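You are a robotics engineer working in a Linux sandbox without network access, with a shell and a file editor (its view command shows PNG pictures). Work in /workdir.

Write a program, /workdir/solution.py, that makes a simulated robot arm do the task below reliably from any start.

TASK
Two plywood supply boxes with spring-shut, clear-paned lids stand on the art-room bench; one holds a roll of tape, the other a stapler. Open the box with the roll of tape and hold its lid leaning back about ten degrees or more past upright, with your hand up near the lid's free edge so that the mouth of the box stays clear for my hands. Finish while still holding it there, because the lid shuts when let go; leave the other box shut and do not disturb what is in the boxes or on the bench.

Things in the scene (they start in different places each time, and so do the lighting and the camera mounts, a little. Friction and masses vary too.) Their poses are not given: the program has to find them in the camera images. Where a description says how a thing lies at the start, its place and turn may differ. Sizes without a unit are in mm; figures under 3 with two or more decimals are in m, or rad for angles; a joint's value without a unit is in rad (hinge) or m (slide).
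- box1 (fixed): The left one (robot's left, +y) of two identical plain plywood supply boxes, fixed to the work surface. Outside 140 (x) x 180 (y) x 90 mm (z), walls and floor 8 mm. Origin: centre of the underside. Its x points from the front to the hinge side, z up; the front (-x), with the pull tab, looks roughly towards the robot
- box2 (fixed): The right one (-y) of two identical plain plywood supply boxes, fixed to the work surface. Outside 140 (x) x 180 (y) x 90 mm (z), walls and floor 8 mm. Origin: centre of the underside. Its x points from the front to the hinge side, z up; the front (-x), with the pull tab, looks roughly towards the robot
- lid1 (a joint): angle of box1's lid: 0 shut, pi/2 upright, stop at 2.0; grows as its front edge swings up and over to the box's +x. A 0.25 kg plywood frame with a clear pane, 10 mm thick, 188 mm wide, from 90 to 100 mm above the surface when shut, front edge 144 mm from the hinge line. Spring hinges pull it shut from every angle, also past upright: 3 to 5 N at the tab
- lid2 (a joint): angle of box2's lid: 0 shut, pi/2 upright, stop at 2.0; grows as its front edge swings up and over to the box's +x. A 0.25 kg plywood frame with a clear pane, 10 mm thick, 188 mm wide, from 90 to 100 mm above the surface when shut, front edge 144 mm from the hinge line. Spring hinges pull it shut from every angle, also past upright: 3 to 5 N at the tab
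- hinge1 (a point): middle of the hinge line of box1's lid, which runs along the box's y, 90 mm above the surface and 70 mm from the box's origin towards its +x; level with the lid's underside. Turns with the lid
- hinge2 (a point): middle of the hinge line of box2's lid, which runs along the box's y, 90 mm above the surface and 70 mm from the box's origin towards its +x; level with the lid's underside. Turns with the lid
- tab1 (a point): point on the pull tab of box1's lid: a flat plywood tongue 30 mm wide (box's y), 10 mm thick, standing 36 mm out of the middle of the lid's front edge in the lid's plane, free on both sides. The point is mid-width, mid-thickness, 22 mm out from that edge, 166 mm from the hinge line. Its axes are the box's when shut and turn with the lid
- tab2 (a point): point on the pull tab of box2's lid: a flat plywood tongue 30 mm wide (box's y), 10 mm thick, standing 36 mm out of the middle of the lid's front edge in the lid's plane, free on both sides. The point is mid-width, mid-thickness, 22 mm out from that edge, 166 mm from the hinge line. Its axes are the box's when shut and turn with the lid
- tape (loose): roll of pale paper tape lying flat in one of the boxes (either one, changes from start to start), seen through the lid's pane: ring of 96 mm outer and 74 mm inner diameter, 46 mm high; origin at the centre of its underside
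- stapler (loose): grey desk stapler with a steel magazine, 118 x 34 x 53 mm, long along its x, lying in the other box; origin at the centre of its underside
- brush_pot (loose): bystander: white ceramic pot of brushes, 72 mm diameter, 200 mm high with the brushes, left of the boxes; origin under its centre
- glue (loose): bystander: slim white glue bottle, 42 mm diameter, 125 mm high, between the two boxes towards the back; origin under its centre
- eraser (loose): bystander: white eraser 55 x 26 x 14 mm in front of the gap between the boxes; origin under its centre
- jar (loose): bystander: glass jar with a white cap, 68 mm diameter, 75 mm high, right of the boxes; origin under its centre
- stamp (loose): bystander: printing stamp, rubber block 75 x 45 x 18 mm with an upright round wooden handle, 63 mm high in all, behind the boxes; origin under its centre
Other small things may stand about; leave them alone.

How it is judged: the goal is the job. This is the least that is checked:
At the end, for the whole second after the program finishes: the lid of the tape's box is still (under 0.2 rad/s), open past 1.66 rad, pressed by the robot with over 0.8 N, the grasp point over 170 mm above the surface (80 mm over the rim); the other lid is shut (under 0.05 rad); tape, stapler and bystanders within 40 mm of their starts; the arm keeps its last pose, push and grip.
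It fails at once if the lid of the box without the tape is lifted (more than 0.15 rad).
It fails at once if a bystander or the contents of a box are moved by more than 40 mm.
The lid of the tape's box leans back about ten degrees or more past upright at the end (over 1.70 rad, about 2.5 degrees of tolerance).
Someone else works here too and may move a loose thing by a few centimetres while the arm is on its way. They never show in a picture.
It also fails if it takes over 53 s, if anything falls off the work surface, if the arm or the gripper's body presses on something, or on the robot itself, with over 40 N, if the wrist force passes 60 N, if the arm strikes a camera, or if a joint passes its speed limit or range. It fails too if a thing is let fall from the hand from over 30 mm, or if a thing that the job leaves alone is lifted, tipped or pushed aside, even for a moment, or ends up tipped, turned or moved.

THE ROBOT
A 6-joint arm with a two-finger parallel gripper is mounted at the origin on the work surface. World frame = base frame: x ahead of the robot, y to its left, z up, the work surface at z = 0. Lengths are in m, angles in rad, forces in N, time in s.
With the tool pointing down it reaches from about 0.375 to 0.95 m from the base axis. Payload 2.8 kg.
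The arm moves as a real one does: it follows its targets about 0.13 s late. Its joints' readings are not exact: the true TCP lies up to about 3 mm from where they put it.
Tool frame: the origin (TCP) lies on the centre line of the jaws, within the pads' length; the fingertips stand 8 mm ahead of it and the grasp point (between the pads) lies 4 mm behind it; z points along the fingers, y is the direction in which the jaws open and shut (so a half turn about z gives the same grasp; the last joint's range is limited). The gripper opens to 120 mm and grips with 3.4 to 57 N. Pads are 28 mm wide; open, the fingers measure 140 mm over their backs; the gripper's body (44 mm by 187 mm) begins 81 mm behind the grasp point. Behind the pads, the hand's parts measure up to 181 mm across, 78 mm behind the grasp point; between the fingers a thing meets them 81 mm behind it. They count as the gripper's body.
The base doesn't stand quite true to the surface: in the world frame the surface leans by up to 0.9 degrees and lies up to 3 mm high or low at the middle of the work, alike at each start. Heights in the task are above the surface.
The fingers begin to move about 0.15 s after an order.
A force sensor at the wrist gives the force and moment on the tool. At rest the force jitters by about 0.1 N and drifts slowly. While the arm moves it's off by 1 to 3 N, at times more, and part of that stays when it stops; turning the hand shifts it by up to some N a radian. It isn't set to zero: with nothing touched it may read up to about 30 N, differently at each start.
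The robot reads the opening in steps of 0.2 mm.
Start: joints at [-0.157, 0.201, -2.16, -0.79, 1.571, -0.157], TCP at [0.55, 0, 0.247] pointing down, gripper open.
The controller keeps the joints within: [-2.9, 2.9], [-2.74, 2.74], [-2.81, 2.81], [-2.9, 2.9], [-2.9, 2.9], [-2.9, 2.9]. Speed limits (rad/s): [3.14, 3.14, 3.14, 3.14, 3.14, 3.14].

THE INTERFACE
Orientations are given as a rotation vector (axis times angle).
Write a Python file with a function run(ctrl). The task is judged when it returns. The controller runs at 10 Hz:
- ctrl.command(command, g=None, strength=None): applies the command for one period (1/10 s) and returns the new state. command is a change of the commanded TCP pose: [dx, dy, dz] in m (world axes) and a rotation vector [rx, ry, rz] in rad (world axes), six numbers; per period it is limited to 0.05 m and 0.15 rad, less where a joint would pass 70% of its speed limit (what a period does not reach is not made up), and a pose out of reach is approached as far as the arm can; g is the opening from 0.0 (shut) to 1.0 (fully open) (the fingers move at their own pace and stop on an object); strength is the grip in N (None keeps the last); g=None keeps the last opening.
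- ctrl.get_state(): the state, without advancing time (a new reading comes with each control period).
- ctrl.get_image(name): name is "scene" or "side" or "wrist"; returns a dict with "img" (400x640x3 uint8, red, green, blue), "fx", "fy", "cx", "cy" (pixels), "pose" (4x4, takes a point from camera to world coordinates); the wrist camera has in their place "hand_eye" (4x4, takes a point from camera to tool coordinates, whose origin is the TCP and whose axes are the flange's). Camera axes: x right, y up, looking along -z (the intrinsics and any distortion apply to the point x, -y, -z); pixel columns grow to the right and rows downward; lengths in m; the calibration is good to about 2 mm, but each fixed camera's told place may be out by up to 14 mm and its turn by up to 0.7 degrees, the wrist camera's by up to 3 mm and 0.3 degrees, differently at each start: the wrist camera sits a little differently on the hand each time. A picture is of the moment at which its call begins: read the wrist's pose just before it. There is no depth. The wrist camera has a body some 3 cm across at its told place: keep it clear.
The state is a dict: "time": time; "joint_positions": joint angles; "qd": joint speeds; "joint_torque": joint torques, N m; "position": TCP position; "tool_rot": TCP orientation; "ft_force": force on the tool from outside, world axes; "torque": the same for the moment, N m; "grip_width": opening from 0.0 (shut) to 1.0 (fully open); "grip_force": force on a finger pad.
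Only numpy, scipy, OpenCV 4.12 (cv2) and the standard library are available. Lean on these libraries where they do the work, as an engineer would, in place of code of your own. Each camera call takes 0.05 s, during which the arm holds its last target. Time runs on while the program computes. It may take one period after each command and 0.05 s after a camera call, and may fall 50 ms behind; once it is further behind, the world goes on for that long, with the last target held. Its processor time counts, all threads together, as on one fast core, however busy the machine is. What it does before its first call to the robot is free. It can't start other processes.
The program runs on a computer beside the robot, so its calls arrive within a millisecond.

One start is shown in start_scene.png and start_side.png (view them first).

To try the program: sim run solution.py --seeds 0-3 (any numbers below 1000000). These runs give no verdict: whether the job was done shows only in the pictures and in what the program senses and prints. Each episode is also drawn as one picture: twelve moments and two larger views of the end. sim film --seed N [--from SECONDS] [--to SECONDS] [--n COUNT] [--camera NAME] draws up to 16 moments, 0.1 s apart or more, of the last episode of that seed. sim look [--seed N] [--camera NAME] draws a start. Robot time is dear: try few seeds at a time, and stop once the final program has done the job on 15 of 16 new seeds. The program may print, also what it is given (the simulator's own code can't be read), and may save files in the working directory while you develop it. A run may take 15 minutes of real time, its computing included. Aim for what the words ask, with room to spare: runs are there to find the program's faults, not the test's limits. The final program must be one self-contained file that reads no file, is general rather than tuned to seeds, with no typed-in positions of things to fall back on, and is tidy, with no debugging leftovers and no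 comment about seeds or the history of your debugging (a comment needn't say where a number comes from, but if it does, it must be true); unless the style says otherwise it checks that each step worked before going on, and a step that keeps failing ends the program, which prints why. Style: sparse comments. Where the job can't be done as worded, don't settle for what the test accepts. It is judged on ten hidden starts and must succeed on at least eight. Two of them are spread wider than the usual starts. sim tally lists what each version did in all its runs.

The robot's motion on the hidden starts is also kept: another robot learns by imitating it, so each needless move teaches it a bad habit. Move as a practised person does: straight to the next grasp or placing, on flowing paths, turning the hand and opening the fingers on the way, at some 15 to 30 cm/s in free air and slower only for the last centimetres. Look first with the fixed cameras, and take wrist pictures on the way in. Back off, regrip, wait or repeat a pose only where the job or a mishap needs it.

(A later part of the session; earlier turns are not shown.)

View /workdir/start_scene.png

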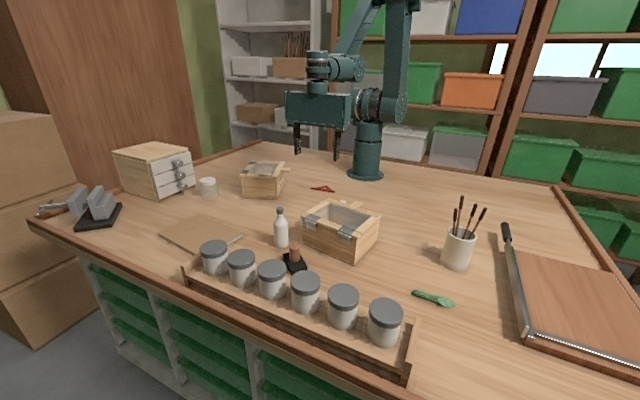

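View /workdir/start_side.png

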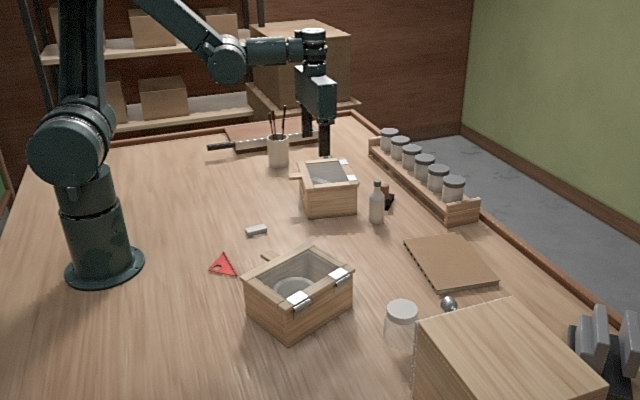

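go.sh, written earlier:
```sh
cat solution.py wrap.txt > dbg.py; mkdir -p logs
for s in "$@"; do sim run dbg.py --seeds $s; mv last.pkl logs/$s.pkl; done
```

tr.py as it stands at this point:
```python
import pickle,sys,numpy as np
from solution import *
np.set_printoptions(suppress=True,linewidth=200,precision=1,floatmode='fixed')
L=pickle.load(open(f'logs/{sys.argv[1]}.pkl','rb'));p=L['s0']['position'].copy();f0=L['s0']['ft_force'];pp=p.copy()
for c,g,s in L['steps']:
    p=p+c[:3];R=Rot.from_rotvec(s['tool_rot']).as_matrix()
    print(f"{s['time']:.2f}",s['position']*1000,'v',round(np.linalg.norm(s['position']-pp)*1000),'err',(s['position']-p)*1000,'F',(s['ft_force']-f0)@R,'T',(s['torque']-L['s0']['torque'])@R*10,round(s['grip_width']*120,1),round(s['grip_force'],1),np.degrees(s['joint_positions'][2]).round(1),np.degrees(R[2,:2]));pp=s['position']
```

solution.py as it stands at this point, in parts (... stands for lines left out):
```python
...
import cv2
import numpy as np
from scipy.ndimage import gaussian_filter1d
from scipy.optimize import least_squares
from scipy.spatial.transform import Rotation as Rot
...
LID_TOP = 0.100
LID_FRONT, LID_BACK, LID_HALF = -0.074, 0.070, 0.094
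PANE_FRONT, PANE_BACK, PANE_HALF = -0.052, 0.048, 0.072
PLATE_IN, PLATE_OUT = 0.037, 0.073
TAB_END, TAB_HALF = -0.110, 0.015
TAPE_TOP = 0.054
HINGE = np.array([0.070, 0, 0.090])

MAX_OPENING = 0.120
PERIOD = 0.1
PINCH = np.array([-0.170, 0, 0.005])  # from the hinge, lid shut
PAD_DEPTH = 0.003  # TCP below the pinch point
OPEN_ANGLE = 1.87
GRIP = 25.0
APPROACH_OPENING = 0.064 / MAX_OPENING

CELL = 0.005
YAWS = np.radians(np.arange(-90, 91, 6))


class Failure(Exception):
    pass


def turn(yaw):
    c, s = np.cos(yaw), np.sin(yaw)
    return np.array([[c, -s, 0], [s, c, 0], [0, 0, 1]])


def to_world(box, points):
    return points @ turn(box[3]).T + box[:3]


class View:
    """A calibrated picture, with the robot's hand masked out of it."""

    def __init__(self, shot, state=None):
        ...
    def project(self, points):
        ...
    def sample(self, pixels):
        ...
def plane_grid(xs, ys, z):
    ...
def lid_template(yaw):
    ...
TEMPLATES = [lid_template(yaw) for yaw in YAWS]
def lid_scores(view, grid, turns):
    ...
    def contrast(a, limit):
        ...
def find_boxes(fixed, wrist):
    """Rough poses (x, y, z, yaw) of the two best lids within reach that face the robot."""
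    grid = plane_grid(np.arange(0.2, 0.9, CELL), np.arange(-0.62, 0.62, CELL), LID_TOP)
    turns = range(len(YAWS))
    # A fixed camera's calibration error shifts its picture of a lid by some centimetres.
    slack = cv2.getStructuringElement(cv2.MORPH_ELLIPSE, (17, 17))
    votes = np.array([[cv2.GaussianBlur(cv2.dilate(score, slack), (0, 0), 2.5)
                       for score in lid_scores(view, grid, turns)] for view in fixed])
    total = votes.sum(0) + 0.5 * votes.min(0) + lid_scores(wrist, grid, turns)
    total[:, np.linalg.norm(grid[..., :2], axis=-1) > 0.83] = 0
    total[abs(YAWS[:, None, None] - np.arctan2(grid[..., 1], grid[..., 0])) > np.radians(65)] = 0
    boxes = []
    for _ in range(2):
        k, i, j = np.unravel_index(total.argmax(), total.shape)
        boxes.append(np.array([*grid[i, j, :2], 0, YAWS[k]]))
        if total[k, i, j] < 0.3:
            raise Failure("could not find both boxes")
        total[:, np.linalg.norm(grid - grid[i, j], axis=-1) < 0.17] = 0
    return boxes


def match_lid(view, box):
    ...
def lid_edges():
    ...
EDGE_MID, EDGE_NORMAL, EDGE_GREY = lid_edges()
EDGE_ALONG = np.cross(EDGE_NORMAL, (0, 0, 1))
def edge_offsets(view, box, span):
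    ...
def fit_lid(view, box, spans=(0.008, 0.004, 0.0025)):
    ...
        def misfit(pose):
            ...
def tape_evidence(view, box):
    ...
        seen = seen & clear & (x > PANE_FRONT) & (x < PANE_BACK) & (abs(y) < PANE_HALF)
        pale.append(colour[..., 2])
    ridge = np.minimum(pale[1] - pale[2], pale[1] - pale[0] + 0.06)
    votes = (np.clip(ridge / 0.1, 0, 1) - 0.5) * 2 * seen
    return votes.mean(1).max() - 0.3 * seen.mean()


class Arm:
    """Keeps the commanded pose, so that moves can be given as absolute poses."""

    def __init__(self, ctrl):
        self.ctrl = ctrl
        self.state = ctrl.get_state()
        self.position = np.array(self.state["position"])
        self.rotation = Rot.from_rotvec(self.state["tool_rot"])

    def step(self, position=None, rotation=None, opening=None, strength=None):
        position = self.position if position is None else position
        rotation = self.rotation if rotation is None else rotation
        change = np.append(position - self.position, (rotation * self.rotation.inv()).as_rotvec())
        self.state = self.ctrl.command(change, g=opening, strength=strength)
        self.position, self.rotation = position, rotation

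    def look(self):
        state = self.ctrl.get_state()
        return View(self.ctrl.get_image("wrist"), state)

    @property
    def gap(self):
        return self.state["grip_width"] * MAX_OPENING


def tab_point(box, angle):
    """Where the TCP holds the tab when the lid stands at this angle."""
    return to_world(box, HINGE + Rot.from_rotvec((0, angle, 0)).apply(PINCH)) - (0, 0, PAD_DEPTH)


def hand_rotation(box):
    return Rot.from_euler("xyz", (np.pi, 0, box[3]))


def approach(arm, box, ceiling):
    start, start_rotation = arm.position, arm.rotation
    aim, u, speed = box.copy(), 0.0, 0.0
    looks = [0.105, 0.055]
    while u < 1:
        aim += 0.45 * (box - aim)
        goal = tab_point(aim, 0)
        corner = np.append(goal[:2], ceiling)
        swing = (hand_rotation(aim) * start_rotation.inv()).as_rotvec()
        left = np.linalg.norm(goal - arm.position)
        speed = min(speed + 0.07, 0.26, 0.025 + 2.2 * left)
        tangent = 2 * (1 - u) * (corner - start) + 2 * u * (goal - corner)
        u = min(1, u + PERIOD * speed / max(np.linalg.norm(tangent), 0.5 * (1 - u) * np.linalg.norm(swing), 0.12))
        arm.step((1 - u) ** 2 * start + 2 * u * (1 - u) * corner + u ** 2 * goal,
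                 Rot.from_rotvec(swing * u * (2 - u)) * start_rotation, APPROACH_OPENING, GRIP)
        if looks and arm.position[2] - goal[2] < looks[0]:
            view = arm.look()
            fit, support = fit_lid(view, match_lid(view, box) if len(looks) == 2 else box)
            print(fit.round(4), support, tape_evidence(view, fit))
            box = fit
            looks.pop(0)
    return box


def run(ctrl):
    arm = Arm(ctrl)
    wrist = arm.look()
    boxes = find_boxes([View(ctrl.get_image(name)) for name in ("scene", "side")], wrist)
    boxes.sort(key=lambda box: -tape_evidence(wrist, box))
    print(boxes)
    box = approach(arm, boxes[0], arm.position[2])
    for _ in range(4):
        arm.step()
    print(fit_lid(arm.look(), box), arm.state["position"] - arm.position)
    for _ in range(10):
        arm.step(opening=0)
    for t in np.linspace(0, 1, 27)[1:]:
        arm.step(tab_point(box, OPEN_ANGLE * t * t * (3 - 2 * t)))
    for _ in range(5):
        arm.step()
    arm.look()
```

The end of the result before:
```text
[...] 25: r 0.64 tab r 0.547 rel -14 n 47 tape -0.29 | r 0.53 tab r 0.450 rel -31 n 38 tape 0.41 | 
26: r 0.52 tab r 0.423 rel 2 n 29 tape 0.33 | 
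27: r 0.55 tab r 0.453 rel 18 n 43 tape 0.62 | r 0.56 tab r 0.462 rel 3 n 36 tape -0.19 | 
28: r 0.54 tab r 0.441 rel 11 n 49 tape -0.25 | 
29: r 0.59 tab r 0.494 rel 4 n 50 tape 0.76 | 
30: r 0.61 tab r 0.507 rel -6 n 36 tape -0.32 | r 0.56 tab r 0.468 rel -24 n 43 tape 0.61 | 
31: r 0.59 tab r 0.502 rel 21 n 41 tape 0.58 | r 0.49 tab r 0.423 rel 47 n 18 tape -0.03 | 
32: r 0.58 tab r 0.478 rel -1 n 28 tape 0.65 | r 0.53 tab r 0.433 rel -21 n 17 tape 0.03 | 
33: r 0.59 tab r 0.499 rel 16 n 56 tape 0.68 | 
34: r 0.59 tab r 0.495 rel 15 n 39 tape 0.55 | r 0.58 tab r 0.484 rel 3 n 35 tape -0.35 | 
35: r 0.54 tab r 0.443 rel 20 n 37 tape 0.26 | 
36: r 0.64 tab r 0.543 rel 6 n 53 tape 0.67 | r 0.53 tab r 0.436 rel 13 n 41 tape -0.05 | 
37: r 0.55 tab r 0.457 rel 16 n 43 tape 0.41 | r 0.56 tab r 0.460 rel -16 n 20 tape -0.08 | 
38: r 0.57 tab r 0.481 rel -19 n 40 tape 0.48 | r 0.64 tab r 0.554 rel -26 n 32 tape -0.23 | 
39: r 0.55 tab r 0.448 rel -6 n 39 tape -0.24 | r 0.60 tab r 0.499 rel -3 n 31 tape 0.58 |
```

```bash
cd /workdir; python3 - <<'E'
s=open('solution.py').read()
s=s[:s.index('class Arm:')]
s=s.replace("np.radians(65)","np.radians(70)")
s=s.replace('''class Failure(Exception):
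    pass
''','''class Failure(Exception):
    """The job cannot go on."""


class Mishap(Exception):
    """A step went wrong and may be tried again."""


class NoTape(Mishap):
    pass
''')
s=s.replace("MAX_OPENING = 0.120\n","START_TCP = np.array([0.55, 0, 0.247])\nMAX_OPENING = 0.120\n")
s=s.replace("GRIP = 25.0\n","SWING_TIME = 2.3\nGRIP = 25.0\nFORCE_LIMIT = 35.0\nATTEMPTS = 4\n")
s+='''class Arm:
    """Keeps the commanded pose, so that moves can be given as absolute poses."""

    def __init__(self, ctrl):
        self.ctrl = ctrl
        self.state = ctrl.get_state()
        self.position = START_TCP
        self.rotation = hand_rotation(0)
        self.force_zero = np.array(self.state["ft_force"])

    def step(self, position=None, rotation=None, opening=None):
        position = self.position if position is None else position
        rotation = self.rotation if rotation is None else rotation
        change = np.append(position - self.position, (rotation * self.rotation.inv()).as_rotvec())
        self.state = self.ctrl.command(change, g=opening, strength=GRIP)
        self.position, self.rotation = position, rotation

    def look(self):
        state = self.ctrl.get_state()
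        return View(self.ctrl.get_image("wrist"), state)

    @property
    def force(self):
        return self.state["ft_force"] - self.force_zero

    @property
    def holds_tab(self):
        gap = self.state["grip_width"] * MAX_OPENING
        return abs(gap - 2 * TAB_HALF) < 0.004 and self.state["grip_force"] > GRIP / 2


def ease(steps):
    t = np.linspace(0, 1, steps + 1)[1:]
    return t * t * (3 - 2 * t)


def hand_rotation(yaw):
    return Rot.from_euler("xyz", (np.pi, 0, yaw))


def tab_point(box, angle):
    """Where the TCP holds the tab when the lid stands at this angle."""
    return to_world(box, HINGE + Rot.from_rotvec((0, angle, 0)).apply(PINCH)) - (0, 0, PAD_DEPTH)


def inspect(view, box, last):
    """Update the box's pose in place from a wrist picture, and confirm the tape."""
    fit, support = fit_lid(view, match_lid(view, box))
    if support < 25 or abs(fit[2]) > 0.015:
        if last:
            raise Mishap("the wrist camera could not place the lid")
        return
    box[:] = fit
    if tape_evidence(view, box) < (0.0 if last else -0.2):
        raise NoTape("no tape seen in this box")


def approach(arm, box):
    """One curve over to the tab and down around it, corrected by wrist pictures on the way."""
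    start, start_rotation = arm.position, arm.rotation
    aim, u, speed = box.copy(), 0.0, 0.0
    look_heights = [0.105, 0.06]
    while u < 1:
        aim += 0.5 * (box - aim)
        goal = tab_point(aim, 0)
        corner = np.append(goal[:2], start[2])
        twist = (hand_rotation(aim[3]) * start_rotation.inv()).as_rotvec()
        speed = min(speed + 0.07, 0.26, 0.025 + 2.5 * np.linalg.norm(goal - arm.position))
        tangent = 2 * (1 - u) * (corner - start) + 2 * u * (goal - corner)
        stride = max(np.linalg.norm(tangent), 0.5 * (1 - u) * np.linalg.norm(twist), 0.12)
        u = min(1, u + PERIOD * speed / stride)
        arm.step((1 - u) ** 2 * start + 2 * u * (1 - u) * corner + u ** 2 * goal,
                 Rot.from_rotvec(twist * u * (2 - u)) * start_rotation, APPROACH_OPENING)
        if look_heights:
            arm.force_zero = np.array(arm.state["ft_force"])
            if arm.position[2] - goal[2] < look_heights[0]:
                look_heights.pop(0)
                inspect(arm.look(), box, last=not look_heights)
        elif np.linalg.norm(arm.force) > 12:
            raise Mishap("the fingers met something on the way down")


def pinch(arm):
    arm.step(opening=0)
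    arm.force_zero = np.array(arm.state["ft_force"])
    for _ in range(10):
        arm.step()
        if arm.holds_tab:
            break
    else:
        raise Mishap("the fingers did not close on the tab")


def swing(arm, box):
    """Follow the hinge's arc, yielding to force across the lid and along it."""
    axes = turn(box[3])
    give = np.zeros(2)
    angles = np.append(OPEN_ANGLE * ease(round(SWING_TIME / PERIOD)), [OPEN_ANGLE] * 3)
    for angle in angles:
        directions = np.array([(0, 1, 0), (-np.cos(angle), 0, np.sin(angle))]) @ axes.T
        # The force reading belongs to where the lagging arm really is.
        x, _, z = (arm.state["position"] - to_world(box, HINGE)) @ axes
        load = np.array([(0, 1, 0), np.array((x, 0, z)) / np.hypot(x, z)]) @ axes.T @ arm.force
        give = np.clip(give + 1e-4 * (load - np.clip(load, -2, 2)), -0.008, 0.008)
        arm.step(tab_point(box, angle) + give @ directions)
        if not arm.holds_tab:
            raise Mishap("the tab slipped out of the fingers")
        if np.linalg.norm(arm.force) > FORCE_LIMIT:
            lower_lid(arm, box, angle)
            raise Mishap("the lid jammed")
    if np.linalg.norm(arm.state["position"] - arm.position) > 0.01:
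        raise Failure("the arm did not reach the end of the swing")


def lower_lid(arm, box, angle):
    offset = arm.position - tab_point(box, angle)
    for t in ease(6 + round(10 * angle)):
        arm.step(tab_point(box, angle * (1 - t)) + offset * (1 - t))


def back_off(arm):
    for _ in range(3):
        arm.step(opening=APPROACH_OPENING)
    start = arm.position
    rise = max(START_TCP[2] - start[2], 0)
    for t in ease(3 + round(rise / 0.02)):
        arm.step(start + (0, 0, rise * t))


def open_tape_box(ctrl):
    arm = Arm(ctrl)
    fixed = [View(ctrl.get_image(name)) for name in ("scene", "side")]
    wrist = arm.look()
    boxes = sorted(find_boxes(fixed, wrist), key=lambda box: -tape_evidence(wrist, box))
    for attempt in range(1, ATTEMPTS + 1):
        try:
            approach(arm, boxes[0])
            pinch(arm)
            swing(arm, boxes[0])
            return
        except Mishap as mishap:
            print(f"Attempt {attempt}: {mishap}.")
            if isinstance(mishap, NoTape):
                boxes.reverse()
            back_off(arm)
    raise Failure(f"{ATTEMPTS} attempts failed")


def run(ctrl):
    try:
        open_tape_box(ctrl)
        print("Holding the lid of the tape's box open.")
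    except Failure as failure:
        print(f"Stopped: {failure}.")
'''
open('solution.py','w').write(s)
w=open('wrap.txt').read()
w='''

_fit,_te=fit_lid,tape_evidence
FITS=[]
def fit_lid(v,b):
    r=_fit(v,b); FITS.append(r[0].copy()); print('fit',(r[0]*[1e3,1e3,1e3,57.3]).round(1).tolist(),r[1]); return r
def tape_evidence(v,b):
    r=_te(v,b); print('  tape',b.round(3).tolist(),round(r,2)); return r
'''+w.replace("        c=C()\n","        c=C(); log['fits']=FITS\n")
open('wrap.txt','w').write(w)
E
sed -i "s/p=L\['s0'\]\['position'\].copy()/p=START_TCP.copy()/" tr.py
bash go.sh 18 1 26; python3 tr.py 18 | tail -36;python3 tr.py 1 | tail -36
```

```text
seed 18: ran (7.27 s, 0.47 s of it while the program computed)
  peaks (forces smoothed over 0.04 s; joint_speed as a share of its limit): {'wrist_N': 22.73, 'joint_speed': 0.21}
  printed:
      tape [0.6, -0.105, 0.0, -0.419] -0.37
      tape [0.56, 0.335, 0.0, 0.524] 0.03
    fit [560.5, 325.4, 0.8, 29.8] 53
      tape [0.561, 0.325, 0.001, 0.521] 0.75
    fit [560.5, 324.5, -0.1, 29.7] 50
      tape [0.56, 0.324, -0.0, 0.518] 0.74
    Holding the lid of the tape's box open.
seed 18 drawn, picture: /workdir/pics/film_14_18.png
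1 run
seed 1: ran (7.02 s, 0.42 s of it while the program computed)
  peaks (forces smoothed over 0.04 s; joint_speed as a share of its limit): {'wrist_N': 24.48, 'joint_speed': 0.27}
  printed:
      tape [0.56, 0.175, 0.0, 0.314] -0.4
      tape [0.48, -0.255, 0.0, -0.733] 0.3
    fit [479.1, -253.2, -1.8, -43.8] 55
      tape [0.479, -0.253, -0.002, -0.765] 0.75
    fit [479.6, -253.1, -1.9, -43.8] 54
      tape [0.48, -0.253, -0.002, -0.765] 0.74
    Holding the lid of the tape's box open.
seed 1 drawn, picture: /workdir/pics/film_15_1.png
1 run
seed 26: ran (6.97 s, 0.47 s of it while the program computed)
  peaks (forces smoothed over 0.04 s; joint_speed as a share of its limit): {'wrist_N': 25.74, 'joint_speed': 0.32}
  printed:
      tape [0.45, -0.27, 0.0, 0.0] -0.09
      tape [0.485, 0.195, 0.0, 0.419] 0.33
    fit [480.4, 191.8, -0.6, 25.1] 53
      tape [0.48, 0.192, -0.001, 0.438] 0.75
    fit [479.6, 189.2, -3.3, 24.8] 53
      tape [0.48, 0.189, -0.003, 0.432] 0.74
    Holding the lid of the tape's box open.
seed 26 drawn, picture: /workdir/pics/film_16_26.png
1 run
2.33 [477.8 271.0 140.0] v 13 err [ 3.5 -2.2 20.2] F [-0.4 -0.6 -1.4] T [ 0.3  0.0 -0.1] 64.0 0.0 -128.9 [0.4 0.1]
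2.42 [476.2 273.3 126.4] v 14 err [ 2.3 -0.9 16.2] F [ 0.3  0.4 -0.3] T [ 0.1 -0.1 -0.2] 64.0 0.0 -129.0 [0.3 0.0]
2.52 [475.8 274.8 116.2] v 10 err [ 2.1  0.0 13.1] F [-0.1 -0.5 -0.3] T [ 0.2 -0.0 -0.1] 64.0 0.0 -129.1 [0.3 0.0]
2.62 [475.2 275.2 107.4] v 9 err [1.6 0.3 9.6] F [ 0.1  0.2 -0.3] T [ 0.1 -0.3 -0.1] 64.0 0.0 -129.1 [0.2 0.0]
2.73 [474.5 275.2 100.3] v 7 err [0.9 0.2 6.5] F [0.1 0.6 0.3] T [ 0.0  0.0 -0.1] 64.0 0.0 -129.2 [0.1 0.0]
2.83 [474.1 275.1  95.3] v 5 err [0.5 0.1 3.4] F [ 0.3  0.1 -0.4] T [-0.1 -0.2 -0.1] 64.0 0.0 -129.2 [0.1 0.0]
2.92 [473.8 275.0  92.6] v 3 err [0.3 0.1 0.6] F [ 0.1  0.7 -0.1] T [ 0.1 -0.1 -0.1] 64.0 0.0 -129.2 [0.0 0.0]
3.02 [473.9 275.0  92.0] v 1 err [0.3 0.1 0.0] F [-0.2  0.6 -0.3] T [-0.0 -0.0 -0.2] 57.8 0.0 -129.2 [0.0 0.0]
3.12 [473.9 275.1  91.9] v 0 err [ 0.3  0.1 -0.0] F [ 0.2  0.2 -0.2] T [-0.0 -0.0 -0.3] 33.1 0.0 -129.2 [0.1 0.0]
3.23 [473.9 275.1  91.9] v 0 err [ 0.3  0.2 -0.1] F [-0.1  0.1 -0.6] T [ 0.3 -0.1 -0.3] 29.8 25.0 -129.2 [0.1 0.0]
3.33 [473.9 275.1  91.9] v 0 err [ 0.2  0.2 -1.8] F [ 0.2  0.1 -0.8] T [ 0.2  0.2 -0.4] 29.8 25.0 -129.2 [0.1 0.0]
3.42 [473.9 275.1  91.9] v 0 err [-0.0  0.0 -6.8] F [ 0.8  0.2 -0.1] T [-0.1  1.5 -0.2] 29.8 25.0 -129.2 [0.1 0.0]
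3.52 [473.9 275.2  95.2] v 3 err [ -0.7  -0.3 -11.5] F [8.7 0.8 5.2] T [-1.5 13.9 -0.5] 29.8 25.0 -129.2 [-0.0 -0.0]
3.62 [474.0 275.3 102.6] v 7 err [ -2.4  -1.2 -14.6] F [11.6  0.7  5.5] T [-1.6 21.4 -0.6] 29.8 25.0 -129.1 [-0.0 -0.1]
3.73 [474.6 275.7 111.6] v 9 err [ -5.2  -2.8 -18.0] F [11.3  1.0  6.9] T [-1.6 20.1 -0.3] 29.8 25.0 -128.9 [-0.2 -0.1]
3.83 [475.8 276.5 121.9] v 10 err [ -8.6  -4.6 -21.7] F [6.3 1.2 6.3] T [-2.3 10.9  0.1] 29.8 25.0 -128.3 [-0.5 -0.1]
3.92 [478.1 277.9 133.5] v 12 err [-12.3  -6.6 -25.2] F [0.1 0.6 5.1] T [-2.5 -1.1  0.6] 29.8 25.0 -127.5 [-0.8 -0.0]
4.03 [481.6 280.1 146.1] v 13 err [-16.1  -8.6 -28.2] F [-6.6  0.5  3.5] T [ -2.5 -15.0   0.9] 29.8 25.0 -126.2 [-1.2 -0.0]
4.12 [487.0 283.3 159.7] v 15 err [-20.0 -10.7 -30.4] F [-13.0   0.1  -0.0] T [ -1.7 -30.7   1.2] 29.8 25.0 -124.6 [-1.5 -0.0]
4.22 [494.5 287.8 174.1] v 17 err [-23.2 -12.2 -31.4] F [-20.7   0.1  -3.9] T [ -0.4 -45.7   1.5] 29.8 25.0 -122.5 [-1.7 -0.0]
4.33 [505.5 294.3 190.1] v 20 err [-24.4 -12.7 -30.4] F [-21.5  -0.6  -7.7] T [  1.0 -45.7   1.9] 29.8 25.0 -119.9 [-1.6 -0.1]
4.42 [519.5 302.6 206.7] v 23 err [-24.2 -12.3 -27.3] F [-12.9  -2.1  -4.3] T [  2.4 -28.9   2.4] 29.8 25.0 -116.7 [-1.2 -0.1]
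4.53 [533.8 311.1 221.1] v 22 err [-25.5 -12.8 -23.5] F [ 3.7 -1.8 12.9] T [1.3 5.5 2.0] 29.8 25.0 -113.4 [-1.0 -0.2]
4.62 [548.9 319.9 233.7] v 22 err [-27.2 -13.6 -17.3] F [-1.2 -2.4  6.9] T [ 3.5 -6.1  2.0] 29.8 25.0 -109.9 [-0.9 -0.2]
4.72 [566.4 330.3 243.9] v 23 err [-26.1 -12.8 -11.5] F [-6.9 -2.9 -0.8] T [  5.5 -15.9   1.5] 29.8 25.0 -106.1 [-0.5 -0.2]
4.83 [583.9 340.5 250.9] v 21 err [-24.4 -11.7  -7.2] F [-7.3 -3.5 -5.6] T [  6.5 -17.5   1.5] 29.8 25.0 -102.3 [-0.3 -0.2]
4.92 [600.4 350.1 255.1] v 20 err [-22.5 -10.6  -4.2] F [-6.4 -3.9 -8.1] T [  6.6 -16.6   1.1] 29.8 25.0 -98.7 [-0.1 -0.2]
5.03 [615.6 359.0 257.0] v 18 err [-20.5  -9.6  -2.0] F [-6.6 -4.2 -7.2] T [  6.2 -15.0   0.9] 29.8 25.0 -95.4 [-0.1 -0.1]
5.12 [629.3 367.0 257.3] v 16 err [-18.1  -8.4  -0.4] F [-5.2 -3.7 -7.8] T [  5.7 -13.9   0.6] 29.8 25.0 -92.3 [-0.0 -0.1]
5.22 [641.2 373.9 256.4] v 14 err [-15.5  -7.0   0.4] F [-4.4 -2.7 -8.0] T [  5.1 -12.8   0.4] 29.8 25.0 -89.7 [-0.0 -0.1]
5.33 [651.0 379.6 254.8] v 11 err [-12.6  -5.4   0.4] F [-3.9 -2.5 -7.9] T [  4.5 -11.7   0.1] 29.8 25.0 -87.5 [ 0.0 -0.1]
5.42 [658.5 384.0 253.1] v 9 err [-9.4 -3.6 -0.2] F [-4.0 -3.0 -7.4] T [  4.2 -10.9   0.2] 29.8 25.0 -85.8 [ 0.0 -0.1]
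5.53 [663.4 386.8 251.7] v 6 err [-6.1 -1.9 -1.4] F [-3.4 -2.5 -7.5] T [  3.9 -10.5   0.1] 29.8 25.0 -84.7 [-0.0 -0.1]
5.62 [665.6 388.1 251.0] v 3 err [-3.9 -0.7 -2.5] F [-3.7 -2.3 -7.0] T [  3.5 -10.6   0.0] 29.8 25.0 -84.1 [-0.1 -0.1]
5.72 [666.0 388.4 250.9] v 1 err [-3.5 -0.6 -2.9] F [-4.2 -1.8 -6.8] T [  3.0 -11.3  -0.2] 29.8 25.0 -83.9 [-0.1 -0.1]
5.83 [666.0 388.4 250.9] v 0 err [-3.5 -0.6 -3.2] F [-4.1 -1.7 -5.9] T [  2.5 -11.3  -0.2] 29.8 25.0 -83.9 [-0.2 -0.1]
2.08 [ 412.6 -181.9  137.6] v 13 err [ 4.2  0.7 20.2] F [ 0.2 -0.4  0.1] T [ 0.3 -0.1 -0.3] 64.0 0.0 -144.8 [ 0.6 -0.1]
2.17 [ 410.8 -183.7  124.2] v 14 err [ 2.9 -0.3 16.3] F [-0.2 -1.1  0.3] T [ 0.1 -0.0 -0.3] 64.0 0.0 -145.1 [ 0.4 -0.1]
2.27 [ 410.0 -184.7  113.9] v 10 err [ 2.4 -1.0 13.0] F [ 0.2 -0.5 -0.4] T [ 0.2  0.0 -0.4] 64.0 0.0 -145.3 [ 0.4 -0.1]
2.38 [ 409.8 -185.3  106.3] v 8 err [ 2.3 -1.5 10.6] F [-0.3 -0.2 -0.3] T [ 0.2 -0.0 -0.4] 64.0 0.0 -145.3 [ 0.4 -0.1]
2.48 [ 409.5 -185.4  100.0] v 6 err [ 2.0 -1.5  8.2] F [0.2 0.1 0.0] T [ 0.1  0.0 -0.4] 64.0 0.0 -145.4 [ 0.4 -0.1]
2.58 [ 408.6 -184.7   94.4] v 6 err [ 1.1 -0.8  4.2] F [-0.4 -0.4  0.2] T [ 0.3 -0.0 -0.4] 64.0 0.0 -145.4 [ 0.2 -0.0]
2.67 [ 408.1 -184.4   91.3] v 3 err [ 0.6 -0.5  1.2] F [ 0.1 -0.1 -0.1] T [ 0.2 -0.0 -0.4] 64.0 0.0 -145.4 [ 0.1 -0.0]
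2.77 [ 407.9 -184.2   90.5] v 1 err [ 0.5 -0.3  0.3] F [-0.3  0.1 -0.3] T [ 0.3  0.0 -0.4] 57.8 0.0 -145.4 [ 0.1 -0.0]
2.88 [ 407.6 -184.5   90.2] v 1 err [ 0.1 -0.6  0.1] F [-3.9 -4.4 -2.1] T [-5.8 -6.5  0.1] 33.1 5.9 -145.4 [0.1 0.1]
2.98 [ 406.5 -185.7   90.0] v 2 err [-1.0 -1.8 -0.1] F [-1.1  5.7 -1.2] T [-11.3  -1.2  -1.0] 29.8 25.0 -145.5 [0.1 0.4]
3.08 [ 406.4 -185.7   90.0] v 0 err [-0.8 -1.5 -1.9] F [-0.9  5.4 -1.8] T [-10.9  -0.9  -1.2] 29.8 25.0 -145.5 [0.1 0.4]
3.17 [ 406.4 -185.7   90.2] v 0 err [-0.8 -1.0 -6.7] F [0.7 4.2 1.4] T [-9.6  1.7 -1.5] 29.8 25.0 -145.5 [0.1 0.4]
3.27 [ 406.5 -185.7   93.8] v 4 err [ -1.2  -0.4 -11.1] F [6.4 2.4 5.9] T [-5.1  9.9 -1.3] 29.8 25.0 -145.4 [-0.0  0.3]
3.38 [ 406.7 -186.0  101.4] v 8 err [ -2.4   0.7 -14.0] F [8.7 1.8 6.1] T [-2.4 15.5 -1.5] 29.8 25.0 -145.4 [-0.0  0.2]
3.48 [ 407.1 -186.5  111.1] v 10 err [ -4.4   2.6 -16.9] F [11.1  0.3  6.5] T [-0.6 20.0 -1.8] 29.8 25.0 -145.2 [-0.1  0.2]
3.58 [ 408.2 -187.7  121.9] v 11 err [ -7.2   5.2 -20.0] F [7.5 1.2 7.0] T [-1.5 12.8 -1.8] 29.8 25.0 -144.7 [-0.3  0.2]
3.67 [ 410.2 -189.6  133.9] v 12 err [-10.3   8.1 -23.1] F [2.4 1.9 6.5] T [-2.3  3.1 -1.8] 29.8 25.0 -143.8 [-0.6  0.2]
3.77 [ 413.3 -192.7  146.8] v 14 err [-13.5  11.1 -25.9] F [-3.4  1.7  4.4] T [-3.5 -8.6 -1.9] 29.8 25.0 -142.6 [-0.9  0.2]
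3.88 [ 417.7 -196.9  160.3] v 15 err [-16.9  14.4 -27.9] F [-11.2   3.1   1.6] T [ -5.2 -23.7  -2.1] 29.8 25.0 -141.0 [-1.2  0.3]
3.98 [ 423.7 -202.7  174.0] v 16 err [-19.9  17.3 -29.5] F [-20.1   4.7  -3.4] T [ -7.4 -41.1  -2.5] 29.8 25.0 -139.0 [-1.5  0.3]
4.08 [ 432.1 -210.8  188.7] v 19 err [-21.4  19.2 -29.6] F [-23.8   4.8  -9.1] T [ -8.7 -49.2  -3.0] 29.8 25.0 -136.5 [-1.6  0.3]
4.17 [ 443.8 -222.0  205.0] v 23 err [-20.9  19.1 -27.0] F [-15.3   4.2  -6.9] T [ -7.0 -33.6  -3.4] 29.8 25.0 -133.6 [-1.2  0.3]
4.28 [ 456.3 -233.9  219.5] v 23 err [-21.0  19.6 -23.4] F [-7.7  2.0 -1.1] T [ -3.8 -18.8  -3.3] 29.8 25.0 -130.4 [-1.0  0.2]
4.38 [ 468.5 -245.6  231.5] v 21 err [-22.6  21.1 -19.1] F [ 3.4  0.0 14.3] T [ 1.2  4.6 -2.4] 29.8 25.0 -127.2 [-1.0  0.1]
4.47 [ 482.5 -258.9  241.7] v 22 err [-22.5  21.2 -12.6] F [-4.4  1.4  3.4] T [ -1.1 -10.8  -2.0] 29.8 25.0 -123.9 [-0.7  0.1]
4.58 [ 497.6 -273.2  249.0] v 22 err [-20.6  19.5  -7.8] F [-6.0  1.5 -4.8] T [ -2.3 -16.1  -1.7] 29.8 25.0 -120.6 [-0.3  0.0]
4.67 [ 511.7 -286.6  253.3] v 20 err [-18.7  17.9  -4.6] F [-5.8  2.4 -6.0] T [ -2.0 -15.8  -1.3] 29.8 25.0 -117.5 [-0.1  0.0]
4.78 [ 524.6 -298.8  255.2] v 18 err [-16.9  16.3  -2.3] F [-5.7  1.6 -7.5] T [ -1.2 -14.6  -0.9] 29.8 25.0 -114.6 [-0.1 -0.0]
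4.88 [ 536.1 -309.8  255.4] v 16 err [-14.9  14.5  -0.8] F [-5.0  0.8 -7.8] T [ -0.5 -13.3  -0.8] 29.8 25.0 -112.1 [-0.0 -0.0]
4.97 [ 546.2 -319.2  254.4] v 14 err [-12.6  12.6  -0.0] F [-4.6  1.2 -7.9] T [  0.1 -12.3  -0.6] 29.8 25.0 -109.9 [-0.0 -0.0]
5.08 [ 554.4 -327.0  252.8] v 11 err [-10.2  10.4   0.0] F [-4.7  0.6 -7.3] T [  0.7 -11.6  -0.5] 29.8 25.0 -108.1 [-0.0 -0.1]
5.17 [ 560.7 -332.9  251.0] v 9 err [-7.6  8.0 -0.6] F [-3.9  0.5 -7.5] T [  1.2 -10.8  -0.2] 29.8 25.0 -106.8 [-0.0 -0.1]
5.28 [ 564.8 -336.7  249.6] v 6 err [-4.8  5.4 -1.8] F [-3.4 -0.2 -7.1] T [  1.5 -10.6  -0.4] 29.8 25.0 -105.9 [-0.0 -0.1]
5.38 [ 566.6 -338.5  249.0] v 3 err [-3.1  3.7 -2.8] F [-3.9  0.2 -6.3] T [  1.4 -10.8  -0.3] 29.8 25.0 -105.4 [-0.1 -0.1]
5.47 [ 567.0 -338.8  248.8] v 1 err [-2.8  3.5 -3.2] F [-4.6  0.4 -6.3] T [  1.4 -11.7  -0.3] 29.8 25.0 -105.3 [-0.1 -0.1]
5.58 [ 567.0 -338.9  248.8] v 0 err [-2.8  3.5 -3.5] F [-4.4  0.5 -5.8] T [  1.2 -11.6  -0.2] 29.8 25.0 -105.3 [-0.2 -0.1]
```

```bash
cd /workdir; cat > jt.py <<'E'
import pickle,sys,numpy as np
from solution import *
np.set_printoptions(suppress=True,linewidth=200,precision=1,floatmode='fixed')
par=[0.32992041,0.41933272,0.36902477,0.1999502,0.23210498]
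def fk(q):
    d1,a2,a3,d5,d6=par
    t2=q[0];t3=t2-q[1];t4=t3+q[2]
    return np.array([a2*np.sin(t2)+a3*np.sin(t3)+d5*np.sin(t4)+d6*np.cos(t4), d1+a2*np.cos(t2)+a3*np.cos(t3)+d5*np.cos(t4)-d6*np.sin(t4),t4])
L=pickle.load(open(f'logs/{sys.argv[1]}.pkl','rb'));p=START_TCP.copy();box=L['fits'][-1];T=[];QC=[]
for c,g,s in L['steps']:
    p=p+c[:3];T.append(s['time'])
    QC.append(least_squares(lambda q:fk(q)-[np.sqrt(p[0]**2+p[1]**2-.0862**2),p[2],np.pi/2],[.3,-2.2,-.8]).x)
QC=np.array(QC);p=START_TCP.copy()
for (c,g,s),qc in zip(L['steps'],QC):
    p=p+c[:3]
    ql=np.array([np.interp(s['time']-.13,T,QC[:,i]) for i in range(3)])
    def pol(p):
        x,_,z=(p+[0,0,PAD_DEPTH]-to_world(box,HINGE))@turn(box[3]);return np.array([np.hypot(x,z)*1e3,np.degrees(np.arctan2(z,-x))])
    print(f"{s['time']:.2f}",pol(p),pol(s['position']),'qerr mrad',(s['joint_positions'][1:4]-ql)*1e3,'qd',s['qd'][1:4]*100,((s['ft_force']-L['s0']['ft_force'])@turn(box[3])))
E
python3 jt.py 18
```

```text
0.72 [286.9  33.9] [288.9  32.6] qerr mrad [ 4.3 -2.3  4.3] qd [-2.0 -0.4  0.1] [-0.4 -0.5 -0.0]
0.82 [283.9  34.3] [287.7  33.2] qerr mrad [ 1.0 -2.2  4.2] qd [-4.7 -0.5  0.3] [-0.4 -0.7 -0.3]
0.93 [279.2  34.8] [284.5  34.1] qerr mrad [-0.5 -1.0  1.7] qd [-6.6 -9.8 -5.7] [ 0.4 -1.5  0.9]
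1.02 [273.2  35.3] [279.9  34.5] qerr mrad [-0.1 -1.7  0.9] qd [ -6.5 -12.2  -5.4] [-1.1 -1.4  0.9]
1.12 [266.7  35.7] [274.1  35.0] qerr mrad [ 0.3 -1.2  0.7] qd [ -4.1 -11.5  -8.0] [-0.5 -0.6  0.1]
1.23 [259.7  35.9] [267.7  35.5] qerr mrad [ 0.8 -0.8  0.4] qd [  0.1  -9.8 -10.1] [ 0.2 -0.3  0.9]
1.32 [252.0  36.0] [261.4  35.9] qerr mrad [-1.0 -0.8  0.5] qd [ -0.2  -7.9 -13.0] [-0.4 -0.3  0.4]
1.43 [243.7  35.7] [255.1  36.8] qerr mrad [-6.1 -0.0 -0.9] qd [  7.4  -4.6 -17.7] [ 0.7 -0.5  1.1]
1.52 [234.5  35.1] [247.1  36.7] qerr mrad [-6.4  0.0 -1.1] qd [ 15.9  -4.6 -20.2] [ 0.0 -0.8  0.0]
1.62 [224.3  34.0] [238.0  36.2] qerr mrad [-5.8  0.2 -1.8] qd [ 22.4  -2.7 -25.8] [-0.4  1.4  0.9]
1.73 [213.1  32.2] [227.8  35.3] qerr mrad [-5.1  0.4 -2.7] qd [ 29.9  -1.8 -32.3] [-0.5  0.6  1.9]
1.82 [201.1  29.3] [216.5  33.8] qerr mrad [-4.1  0.7 -3.8] qd [ 38.2  -1.1 -40.1] [-1.0  0.2 -0.0]
1.98 [190.6  24.8] [202.4  30.3] qerr mrad [-14.2   0.5   8.3] qd [ 33.1   0.7 -44.9] [-0.3 -1.7  1.4]
2.08 [182.0  19.7] [192.4  27.3] qerr mrad [-6.6  1.7 -1.6] qd [ 49.0  -5.8 -50.2] [-0.9  0.3  0.5]
2.23 [176.5  14.9] [182.6  20.9] qerr mrad [-14.2   1.3  11.8] qd [ 31.9   0.8 -43.6] [-1.6 -0.3  0.6]
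2.33 [173.4  10.9] [176.5  17.5] qerr mrad [-7.3  2.4  1.8] qd [ 39.5  -3.7 -38.3] [-0.4  0.6  1.4]
2.42 [171.7   7.8] [173.1  13.2] qerr mrad [-4.6  1.9  1.2] qd [ 33.4  -1.6 -34.0] [ 0.3 -0.4  0.3]
2.52 [170.8   5.4] [170.7   9.9] qerr mrad [-5.0  2.1  1.7] qd [ 26.6  -0.9 -28.3] [-0.1  0.5  0.3]
2.62 [170.3   3.6] [169.7   6.9] qerr mrad [-3.1  1.7  0.5] qd [ 22.1  -1.4 -20.3] [ 0.1 -0.2  0.3]
2.73 [170.1   2.3] [169.6   4.5] qerr mrad [-1.0  1.1 -0.2] qd [ 16.4  -0.4 -15.5] [ 0.1 -0.6 -0.3]
2.83 [170.1   1.7] [169.7   2.8] qerr mrad [-0.1  0.8 -0.2] qd [10.6 -0.5 -9.5] [ 0.3 -0.1  0.4]
2.92 [170.1   1.7] [169.8   1.9] qerr mrad [0.0 0.5 0.1] qd [ 4.2 -0.3 -4.0] [ 0.1 -0.7  0.1]
3.02 [170.1   1.7] [169.8   1.7] qerr mrad [ 0.4  0.4 -0.6] qd [ 0.6  0.0 -1.5] [-0.2 -0.6  0.3]
3.12 [170.1   1.7] [169.7   1.7] qerr mrad [ 0.7  0.4 -1.3] qd [ 0.2 -0.1 -0.2] [ 0.2 -0.2  0.2]
3.23 [170.1   1.7] [169.7   1.7] qerr mrad [ 0.9  0.3 -1.5] qd [ 0.2 -0.0 -0.2] [-0.1 -0.1  0.6]
3.33 [170.1   2.3] [169.7   1.7] qerr mrad [ 0.9  0.3 -1.6] qd [ 0.1 -0.0  0.1] [ 0.2 -0.1  0.8]
3.42 [170.1   4.0] [169.7   1.7] qerr mrad [ 4.4  0.2 -5.1] qd [-1.2 -0.0  1.4] [ 0.8 -0.2  0.1]
3.52 [170.1   6.7] [169.8   2.8] qerr mrad [ 5.7  0.8 -4.1] qd [-18.4   0.1  18.5] [ 8.7 -0.8 -5.2]
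3.62 [169.4  10.3] [170.1   5.3] qerr mrad [ 4.5 -0.6 -4.6] qd [-24.4   1.1  25.5] [11.6 -0.7 -5.5]
3.73 [168.4  14.7] [170.6   8.3] qerr mrad [ 4.3 -2.7 -4.1] qd [-27.8   7.5  40.2] [11.2 -1.0 -6.9]
3.83 [167.4  19.8] [170.9  11.8] qerr mrad [ 4.8 -4.6 -1.2] qd [-29.9  12.5  48.7] [ 6.3 -1.2 -6.4]
3.92 [166.9  25.4] [171.1  15.8] qerr mrad [ 5.3 -7.3  1.9] qd [-29.9  18.4  55.0] [ 0.0 -0.6 -5.1]
4.03 [166.9  31.6] [171.0  20.3] qerr mrad [  5.8 -10.0   4.8] qd [-28.1  25.0  59.1] [-6.7 -0.5 -3.4]
4.12 [167.2  38.1] [170.6  25.3] qerr mrad [  6.2 -12.5   7.4] qd [-23.9  32.5  61.4] [-13.0  -0.1   0.4]
4.22 [168.2  44.9] [169.6  31.0] qerr mrad [  6.1 -14.3   9.1] qd [-18.0  41.0  60.6] [-20.6  -0.1   4.5]
4.33 [170.0  51.8] [168.1  37.9] qerr mrad [  5.7 -13.8   7.8] qd [-10.6  51.0  55.8] [-21.2   0.6   8.3]
4.42 [172.0  58.7] [167.0  45.8] qerr mrad [  6.3 -10.7   3.8] qd [-1.3 57.6 53.8] [-12.8   2.0   4.5]
4.53 [173.1  65.6] [167.2  53.4] qerr mrad [ 6.4 -9.7  1.8] qd [ 4.7 59.5 51.9] [  3.4   1.8 -12.9]
4.62 [172.0  72.4] [168.2  60.7] qerr mrad [  3.9 -10.7   0.9] qd [16.2 64.5 43.8] [-1.3  2.4 -6.9]
4.72 [171.7  78.9] [168.7  68.5] qerr mrad [ 1.1 -9.7 -1.3] qd [25.1 66.7 35.7] [-6.9  2.9  0.8]
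4.83 [171.8  85.1] [169.2  75.7] qerr mrad [-0.7 -8.6 -2.9] qd [29.7 64.4 31.1] [-7.3  3.5  5.7]
4.92 [172.4  90.7] [169.7  82.3] qerr mrad [-1.4 -8.1 -4.3] qd [31.7 60.6 27.2] [-6.4  3.8  8.1]
5.03 [173.0  95.8] [170.2  88.3] qerr mrad [-1.7 -8.2 -5.3] qd [31.8 55.8 23.2] [-6.6  4.2  7.2]
5.12 [173.6 100.2] [170.7  93.6] qerr mrad [-1.9 -8.7 -6.2] qd [30.3 49.6 19.0] [-5.2  3.6  7.8]
5.22 [174.1 103.8] [171.2  98.3] qerr mrad [-2.2 -9.3 -6.9] qd [27.2 42.3 14.8] [-4.4  2.6  8.0]
5.33 [174.6 106.5] [171.7 102.1] qerr mrad [ -2.6 -10.1  -7.4] qd [22.6 33.7 11.4] [-3.9  2.5  7.9]
5.42 [175.1 108.2] [172.1 105.0] qerr mrad [ -3.1 -11.0  -7.8] qd [16.5 24.3  8.0] [-4.0  3.0  7.4]
5.53 [175.5 108.8] [172.3 107.0] qerr mrad [ -3.6 -12.1  -8.0] qd [ 9.5 13.8  5.0] [-3.5  2.5  7.5]
5.62 [175.9 108.8] [172.4 107.8] qerr mrad [ -3.7 -12.6  -7.8] qd [3.3 5.3 2.7] [-3.7  2.3  7.1]
5.72 [176.3 108.8] [172.4 108.0] qerr mrad [ -3.3 -12.3  -7.0] qd [0.5 1.4 1.5] [-4.2  1.7  6.9]
5.83 [176.6 108.8] [172.5 108.0] qerr mrad [ -2.8 -12.1  -6.5] qd [0.1 0.6 1.2] [-4.1  1.7  5.9]
```

```bash
cd /workdir; python3 - <<'E'
s=open('solution.py').read()
a=s.index('def swing');b=s.index('        if not arm.holds_tab:\n            raise Mishap("the tab slipped')
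s=s[:a]+'''def swing(arm, box):
    """Follow the hinge's arc, yielding to side load; radial error slides out between the pads."""
    sideways = turn(box[3])[:, 1]
    give = 0.0
    for angle in np.append(OPEN_ANGLE * ease(round(SWING_TIME / PERIOD)), [OPEN_ANGLE] * 3):
        load = arm.force @ sideways
        give = np.clip(give + 1.2e-4 * (load - np.clip(load, -1.5, 1.5)), -0.01, 0.01)
        arm.step(tab_point(box, angle) + give * sideways)
'''+s[b:]
s=s.replace("GRIP = 25.0","GRIP = 18.0").replace("SWING_TIME = 2.3","SWING_TIME = 2.5")
open('solution.py','w').write(s)
E
bash go.sh 26 9 | grep -v tape; python3 jt.py 26 | tail -30;python3 jt.py 9 | tail -30
```

```text
seed 26: ran (7.17 s, 0.47 s of it while the program computed)
  peaks (forces smoothed over 0.04 s; joint_speed as a share of its limit): {'wrist_N': 30.86, 'joint_speed': 0.32}
  printed:
    fit [480.4, 191.8, -0.6, 25.1] 53
    fit [479.6, 189.2, -3.3, 24.8] 53
seed 26 drawn, picture: /workdir/pics/film_17_26.png
1 run
seed 9: ran (6.7 s, 0.5 s of it while the program computed)
  peaks (forces smoothed over 0.04 s; joint_speed as a share of its limit): {'wrist_N': 24.68, 'joint_speed': 0.27}
  printed:
    fit [625.6, -45.1, 1.5, 13.6] 60
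    fit [625.4, -44.9, 0.3, 13.5] 50
seed 9 drawn, picture: /workdir/pics/film_18_9.png
1 run
2.83 [170.0   1.7] [169.4   1.8] qerr mrad [ 0.2  0.7 -1.5] qd [ 1.0 -0.3 -0.8] [ 0.0 -0.0  0.2]
2.92 [170.0   1.7] [169.4   1.8] qerr mrad [ 0.9  0.7 -2.4] qd [ 0.4 -0.4 -1.0] [-0.0 -1.3  0.9]
3.02 [170.1   2.2] [169.4   1.8] qerr mrad [ 1.0  0.6 -2.6] qd [ 0.1  0.0 -0.2] [ 0.4 -1.5  0.9]
3.12 [170.1   3.6] [169.4   1.8] qerr mrad [ 5.0  0.7 -6.4] qd [-6.3  1.0  9.2] [ 2.6 -1.8 -1.4]
3.23 [170.1   5.9] [169.5   2.9] qerr mrad [ 4.6  1.5 -3.1] qd [-25.5  -0.4  24.8] [ 7.6 -2.4 -5.3]
3.33 [170.1   9.0] [169.8   5.0] qerr mrad [ 3.2  0.5 -2.7] qd [-36.3   0.7  36.8] [ 9.7 -2.3 -5.6]
3.42 [170.1  12.8] [170.3   7.9] qerr mrad [ 2.3 -1.4 -4.3] qd [-45.7   3.7  50.6] [13.5 -4.4 -6.6]
3.52 [170.1  17.2] [171.0  11.3] qerr mrad [ 2.2 -2.3 -2.8] qd [-51.7   8.8  63.4] [12.3 -4.7 -7.8]
3.62 [170.1  22.2] [171.6  15.1] qerr mrad [ 2.6 -3.5 -1.3] qd [-54.3  14.2  72.2] [ 9.5 -3.4 -7.3]
3.73 [170.1  27.6] [172.2  19.4] qerr mrad [ 3.4 -5.1 -0.2] qd [-52.8  20.6  77.4] [ 6.8 -3.1 -8.3]
3.83 [170.1  33.3] [172.6  23.9] qerr mrad [ 4.3 -7.2  1.0] qd [-47.1  27.0  79.3] [ 1.8 -1.7 -5.9]
3.92 [170.1  39.4] [172.8  28.6] qerr mrad [  5.2 -10.0   2.4] qd [-38.6  33.1  77.4] [-5.0 -1.9 -2.6]
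4.03 [170.1  45.7] [172.5  33.5] qerr mrad [  5.7 -13.5   4.2] qd [-28.2  38.8  72.4] [-15.0  -1.6   3.6]
4.12 [170.1  52.0] [171.5  38.9] qerr mrad [  5.3 -16.4   5.2] qd [-16.8  46.1  62.3] [-26.3   0.2  13.7]
4.22 [170.1  58.5] [169.3  45.8] qerr mrad [  4.7 -15.4   2.3] qd [-4.8 53.6 51.2] [-25.2   2.7  17.3]
4.33 [170.1  64.9] [167.9  53.2] qerr mrad [  3.6 -13.1  -0.6] qd [ 2.3 54.4 45.6] [-15.3   1.7   9.8]
4.42 [170.1  71.1] [168.1  60.4] qerr mrad [ -0.2 -12.5  -1.7] qd [12.2 54.0 37.0] [-8.8  1.6  3.7]
4.53 [170.1  77.2] [168.2  67.3] qerr mrad [ -1.7 -11.6  -3.9] qd [20.6 54.1 29.6] [-9.0  3.0  9.6]
4.62 [170.1  82.9] [168.4  74.0] qerr mrad [ -2.3 -10.7  -5.7] qd [25.8 52.0 23.3] [-8.9  3.8 10.4]
4.72 [170.1  88.3] [168.6  80.2] qerr mrad [ -2.7 -10.1  -7.2] qd [28.7 48.7 17.9] [-8.4  4.1 11.6]
4.83 [170.1  93.3] [168.8  85.9] qerr mrad [-2.9 -9.8 -8.4] qd [29.7 44.6 13.3] [-6.2  3.7 11.2]
4.92 [170.1  97.7] [169.0  91.1] qerr mrad [-3.1 -9.6 -9.3] qd [29.0 39.7  9.6] [-5.3  2.6 11.5]
5.03 [170.1 101.5] [169.3  95.7] qerr mrad [ -3.4  -9.6 -10.1] qd [26.9 34.4  6.5] [-4.3  2.3 11.9]
5.12 [170.1 104.6] [169.5  99.8] qerr mrad [ -3.7  -9.7 -10.7] qd [23.6 28.5  4.1] [-3.3  2.1 12.1]
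5.22 [170.1 106.9] [169.7 103.1] qerr mrad [ -4.1  -9.9 -11.1] qd [19.3 22.2  2.5] [-2.0  1.3 12.2]
5.33 [170.1 108.3] [169.8 105.6] qerr mrad [ -4.6 -10.3 -11.5] qd [14.0 15.6  1.4] [-2.1  1.2 12.4]
5.42 [170.1 108.8] [169.9 107.2] qerr mrad [ -5.1 -10.7 -11.7] qd [8.0 8.7 0.7] [-1.5  1.9 12.5]
5.53 [170.1 108.8] [170.0 108.0] qerr mrad [ -5.3 -10.8 -11.7] qd [2.8 3.0 0.2] [-1.5  1.7 12.8]
5.62 [170.1 108.8] [170.0 108.2] qerr mrad [ -5.0 -10.5 -11.5] qd [0.4 0.6 0.2] [-1.7  1.5 12.6]
5.72 [170.1 108.8] [170.0 108.2] qerr mrad [ -4.9 -10.2 -11.4] qd [0.1 0.1 0.2] [-2.0  1.2 12.7]
2.35 [170.1   1.7] [169.8   1.7] qerr mrad [ 0.6  0.4 -1.0] qd [ 0.3 -0.1 -0.3] [ 0.0 -0.3  0.0]
2.45 [170.1   1.7] [169.7   1.6] qerr mrad [ 0.7 -0.7 -0.9] qd [0.8 1.8 2.7] [-1.1  5.2  3.0]
2.55 [170.1   2.2] [169.7   1.6] qerr mrad [ 0.9 -0.6 -1.1] qd [0.1 0.5 1.0] [-0.9  4.6  3.1]
2.65 [170.1   3.6] [169.7   1.6] qerr mrad [ 4.1 -0.4 -4.0] qd [-0.6  0.1  0.9] [-0.7  4.3  2.3]
2.75 [170.1   5.9] [169.8   2.4] qerr mrad [ 6.4  0.6 -3.8] qd [-16.9   0.1  17.2] [ 7.7  2.3 -5.1]
2.85 [170.1   9.0] [170.0   4.6] qerr mrad [ 5.1 -0.3 -3.6] qd [-22.6   0.6  23.1] [ 8.9  2.4 -5.4]
2.95 [170.1  12.8] [170.6   7.4] qerr mrad [ 4.4 -2.3 -5.3] qd [-27.8   2.9  31.9] [13.6  0.7 -6.2]
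3.05 [170.1  17.2] [171.2  10.7] qerr mrad [ 4.4 -3.4 -3.8] qd [-30.7   7.8  42.0] [11.8  1.9 -7.0]
3.15 [170.1  22.2] [171.8  14.4] qerr mrad [ 4.8 -4.5 -2.0] qd [-32.1  12.7  48.8] [ 9.1  3.1 -7.9]
3.25 [170.1  27.6] [172.3  18.6] qerr mrad [ 5.4 -6.0 -0.2] qd [-31.2  18.5  53.7] [ 5.6  2.7 -7.3]
3.35 [170.1  33.3] [172.6  23.2] qerr mrad [ 6.0 -7.7  1.6] qd [-28.1  24.7  57.3] [ 0.3  3.1 -4.8]
3.45 [170.1  39.4] [172.5  28.0] qerr mrad [ 6.5 -9.8  3.7] qd [-22.9  31.0  58.8] [-6.9  5.3 -3.2]
3.55 [170.1  45.7] [171.9  33.1] qerr mrad [  6.5 -12.2   5.7] qd [-16.5  37.7  57.6] [-15.1   6.7   2.4]
3.65 [170.1  52.0] [170.6  38.9] qerr mrad [  5.9 -13.4   6.1] qd [-8.9 45.5 52.1] [-20.9  10.2   9.4]
3.75 [170.1  58.5] [168.6  45.9] qerr mrad [  5.4 -12.1   3.7] qd [-0.1 51.7 46.6] [-20.0   9.5  10.8]
3.85 [170.1  64.9] [167.8  53.3] qerr mrad [  3.6 -10.5   0.9] qd [ 3.8 53.9 41.9] [-3.5  2.9 -5.2]
3.95 [170.1  71.1] [168.2  60.3] qerr mrad [  0.8 -10.1  -0.2] qd [12.9 55.1 39.2] [-6.0  3.9 -1.4]
4.05 [170.1  77.2] [168.2  67.1] qerr mrad [-0.6 -9.5 -1.6] qd [19.7 56.2 33.2] [-7.6  5.7  3.2]
4.15 [170.1  82.9] [168.3  73.7] qerr mrad [-1.3 -9.0 -3.2] qd [24.2 54.9 28.0] [-7.3  6.6  6.4]
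4.25 [170.1  88.3] [168.4  79.8] qerr mrad [-1.7 -8.5 -4.6] qd [26.7 52.3 23.3] [-6.9  5.7  7.4]
4.35 [170.1  93.3] [168.7  85.6] qerr mrad [-2.1 -8.2 -5.9] qd [27.8 48.5 18.9] [-6.0  5.9  8.5]
4.45 [170.1  97.7] [169.0  90.8] qerr mrad [-2.4 -8.0 -7.1] qd [27.2 43.8 14.9] [-4.8  5.1  8.8]
4.55 [170.1 101.5] [169.3  95.5] qerr mrad [-2.8 -8.0 -8.1] qd [25.3 38.2 11.6] [-4.4  4.3 10.4]
4.65 [170.1 104.6] [169.6  99.5] qerr mrad [-3.2 -8.1 -9.0] qd [22.4 32.0  8.6] [-3.6  3.6 10.1]
4.75 [170.1 106.9] [169.8 102.8] qerr mrad [-3.6 -8.3 -9.8] qd [18.3 25.2  6.2] [-3.0  2.8 10.3]
4.85 [170.1 108.3] [170.0 105.3] qerr mrad [ -4.1  -8.7 -10.4] qd [13.3 17.7  3.9] [-2.6  2.8 10.3]
4.95 [170.1 108.8] [170.1 106.9] qerr mrad [ -4.7  -9.2 -10.9] qd [7.5 9.8 2.1] [-2.5  2.5 11.0]
5.05 [170.1 108.8] [170.2 107.7] qerr mrad [ -4.8  -9.3 -10.9] qd [2.5 3.5 1.0] [-2.4  2.1 10.6]
5.15 [170.1 108.8] [170.2 107.9] qerr mrad [ -4.6  -8.9 -10.7] qd [0.3 0.5 0.2] [-2.8  1.9 10.6]
5.25 [170.1 108.8] [170.2 107.9] qerr mrad [ -4.4  -8.5 -10.5] qd [0.0 0.1 0.1] [-2.6  1.8 10.6]
```

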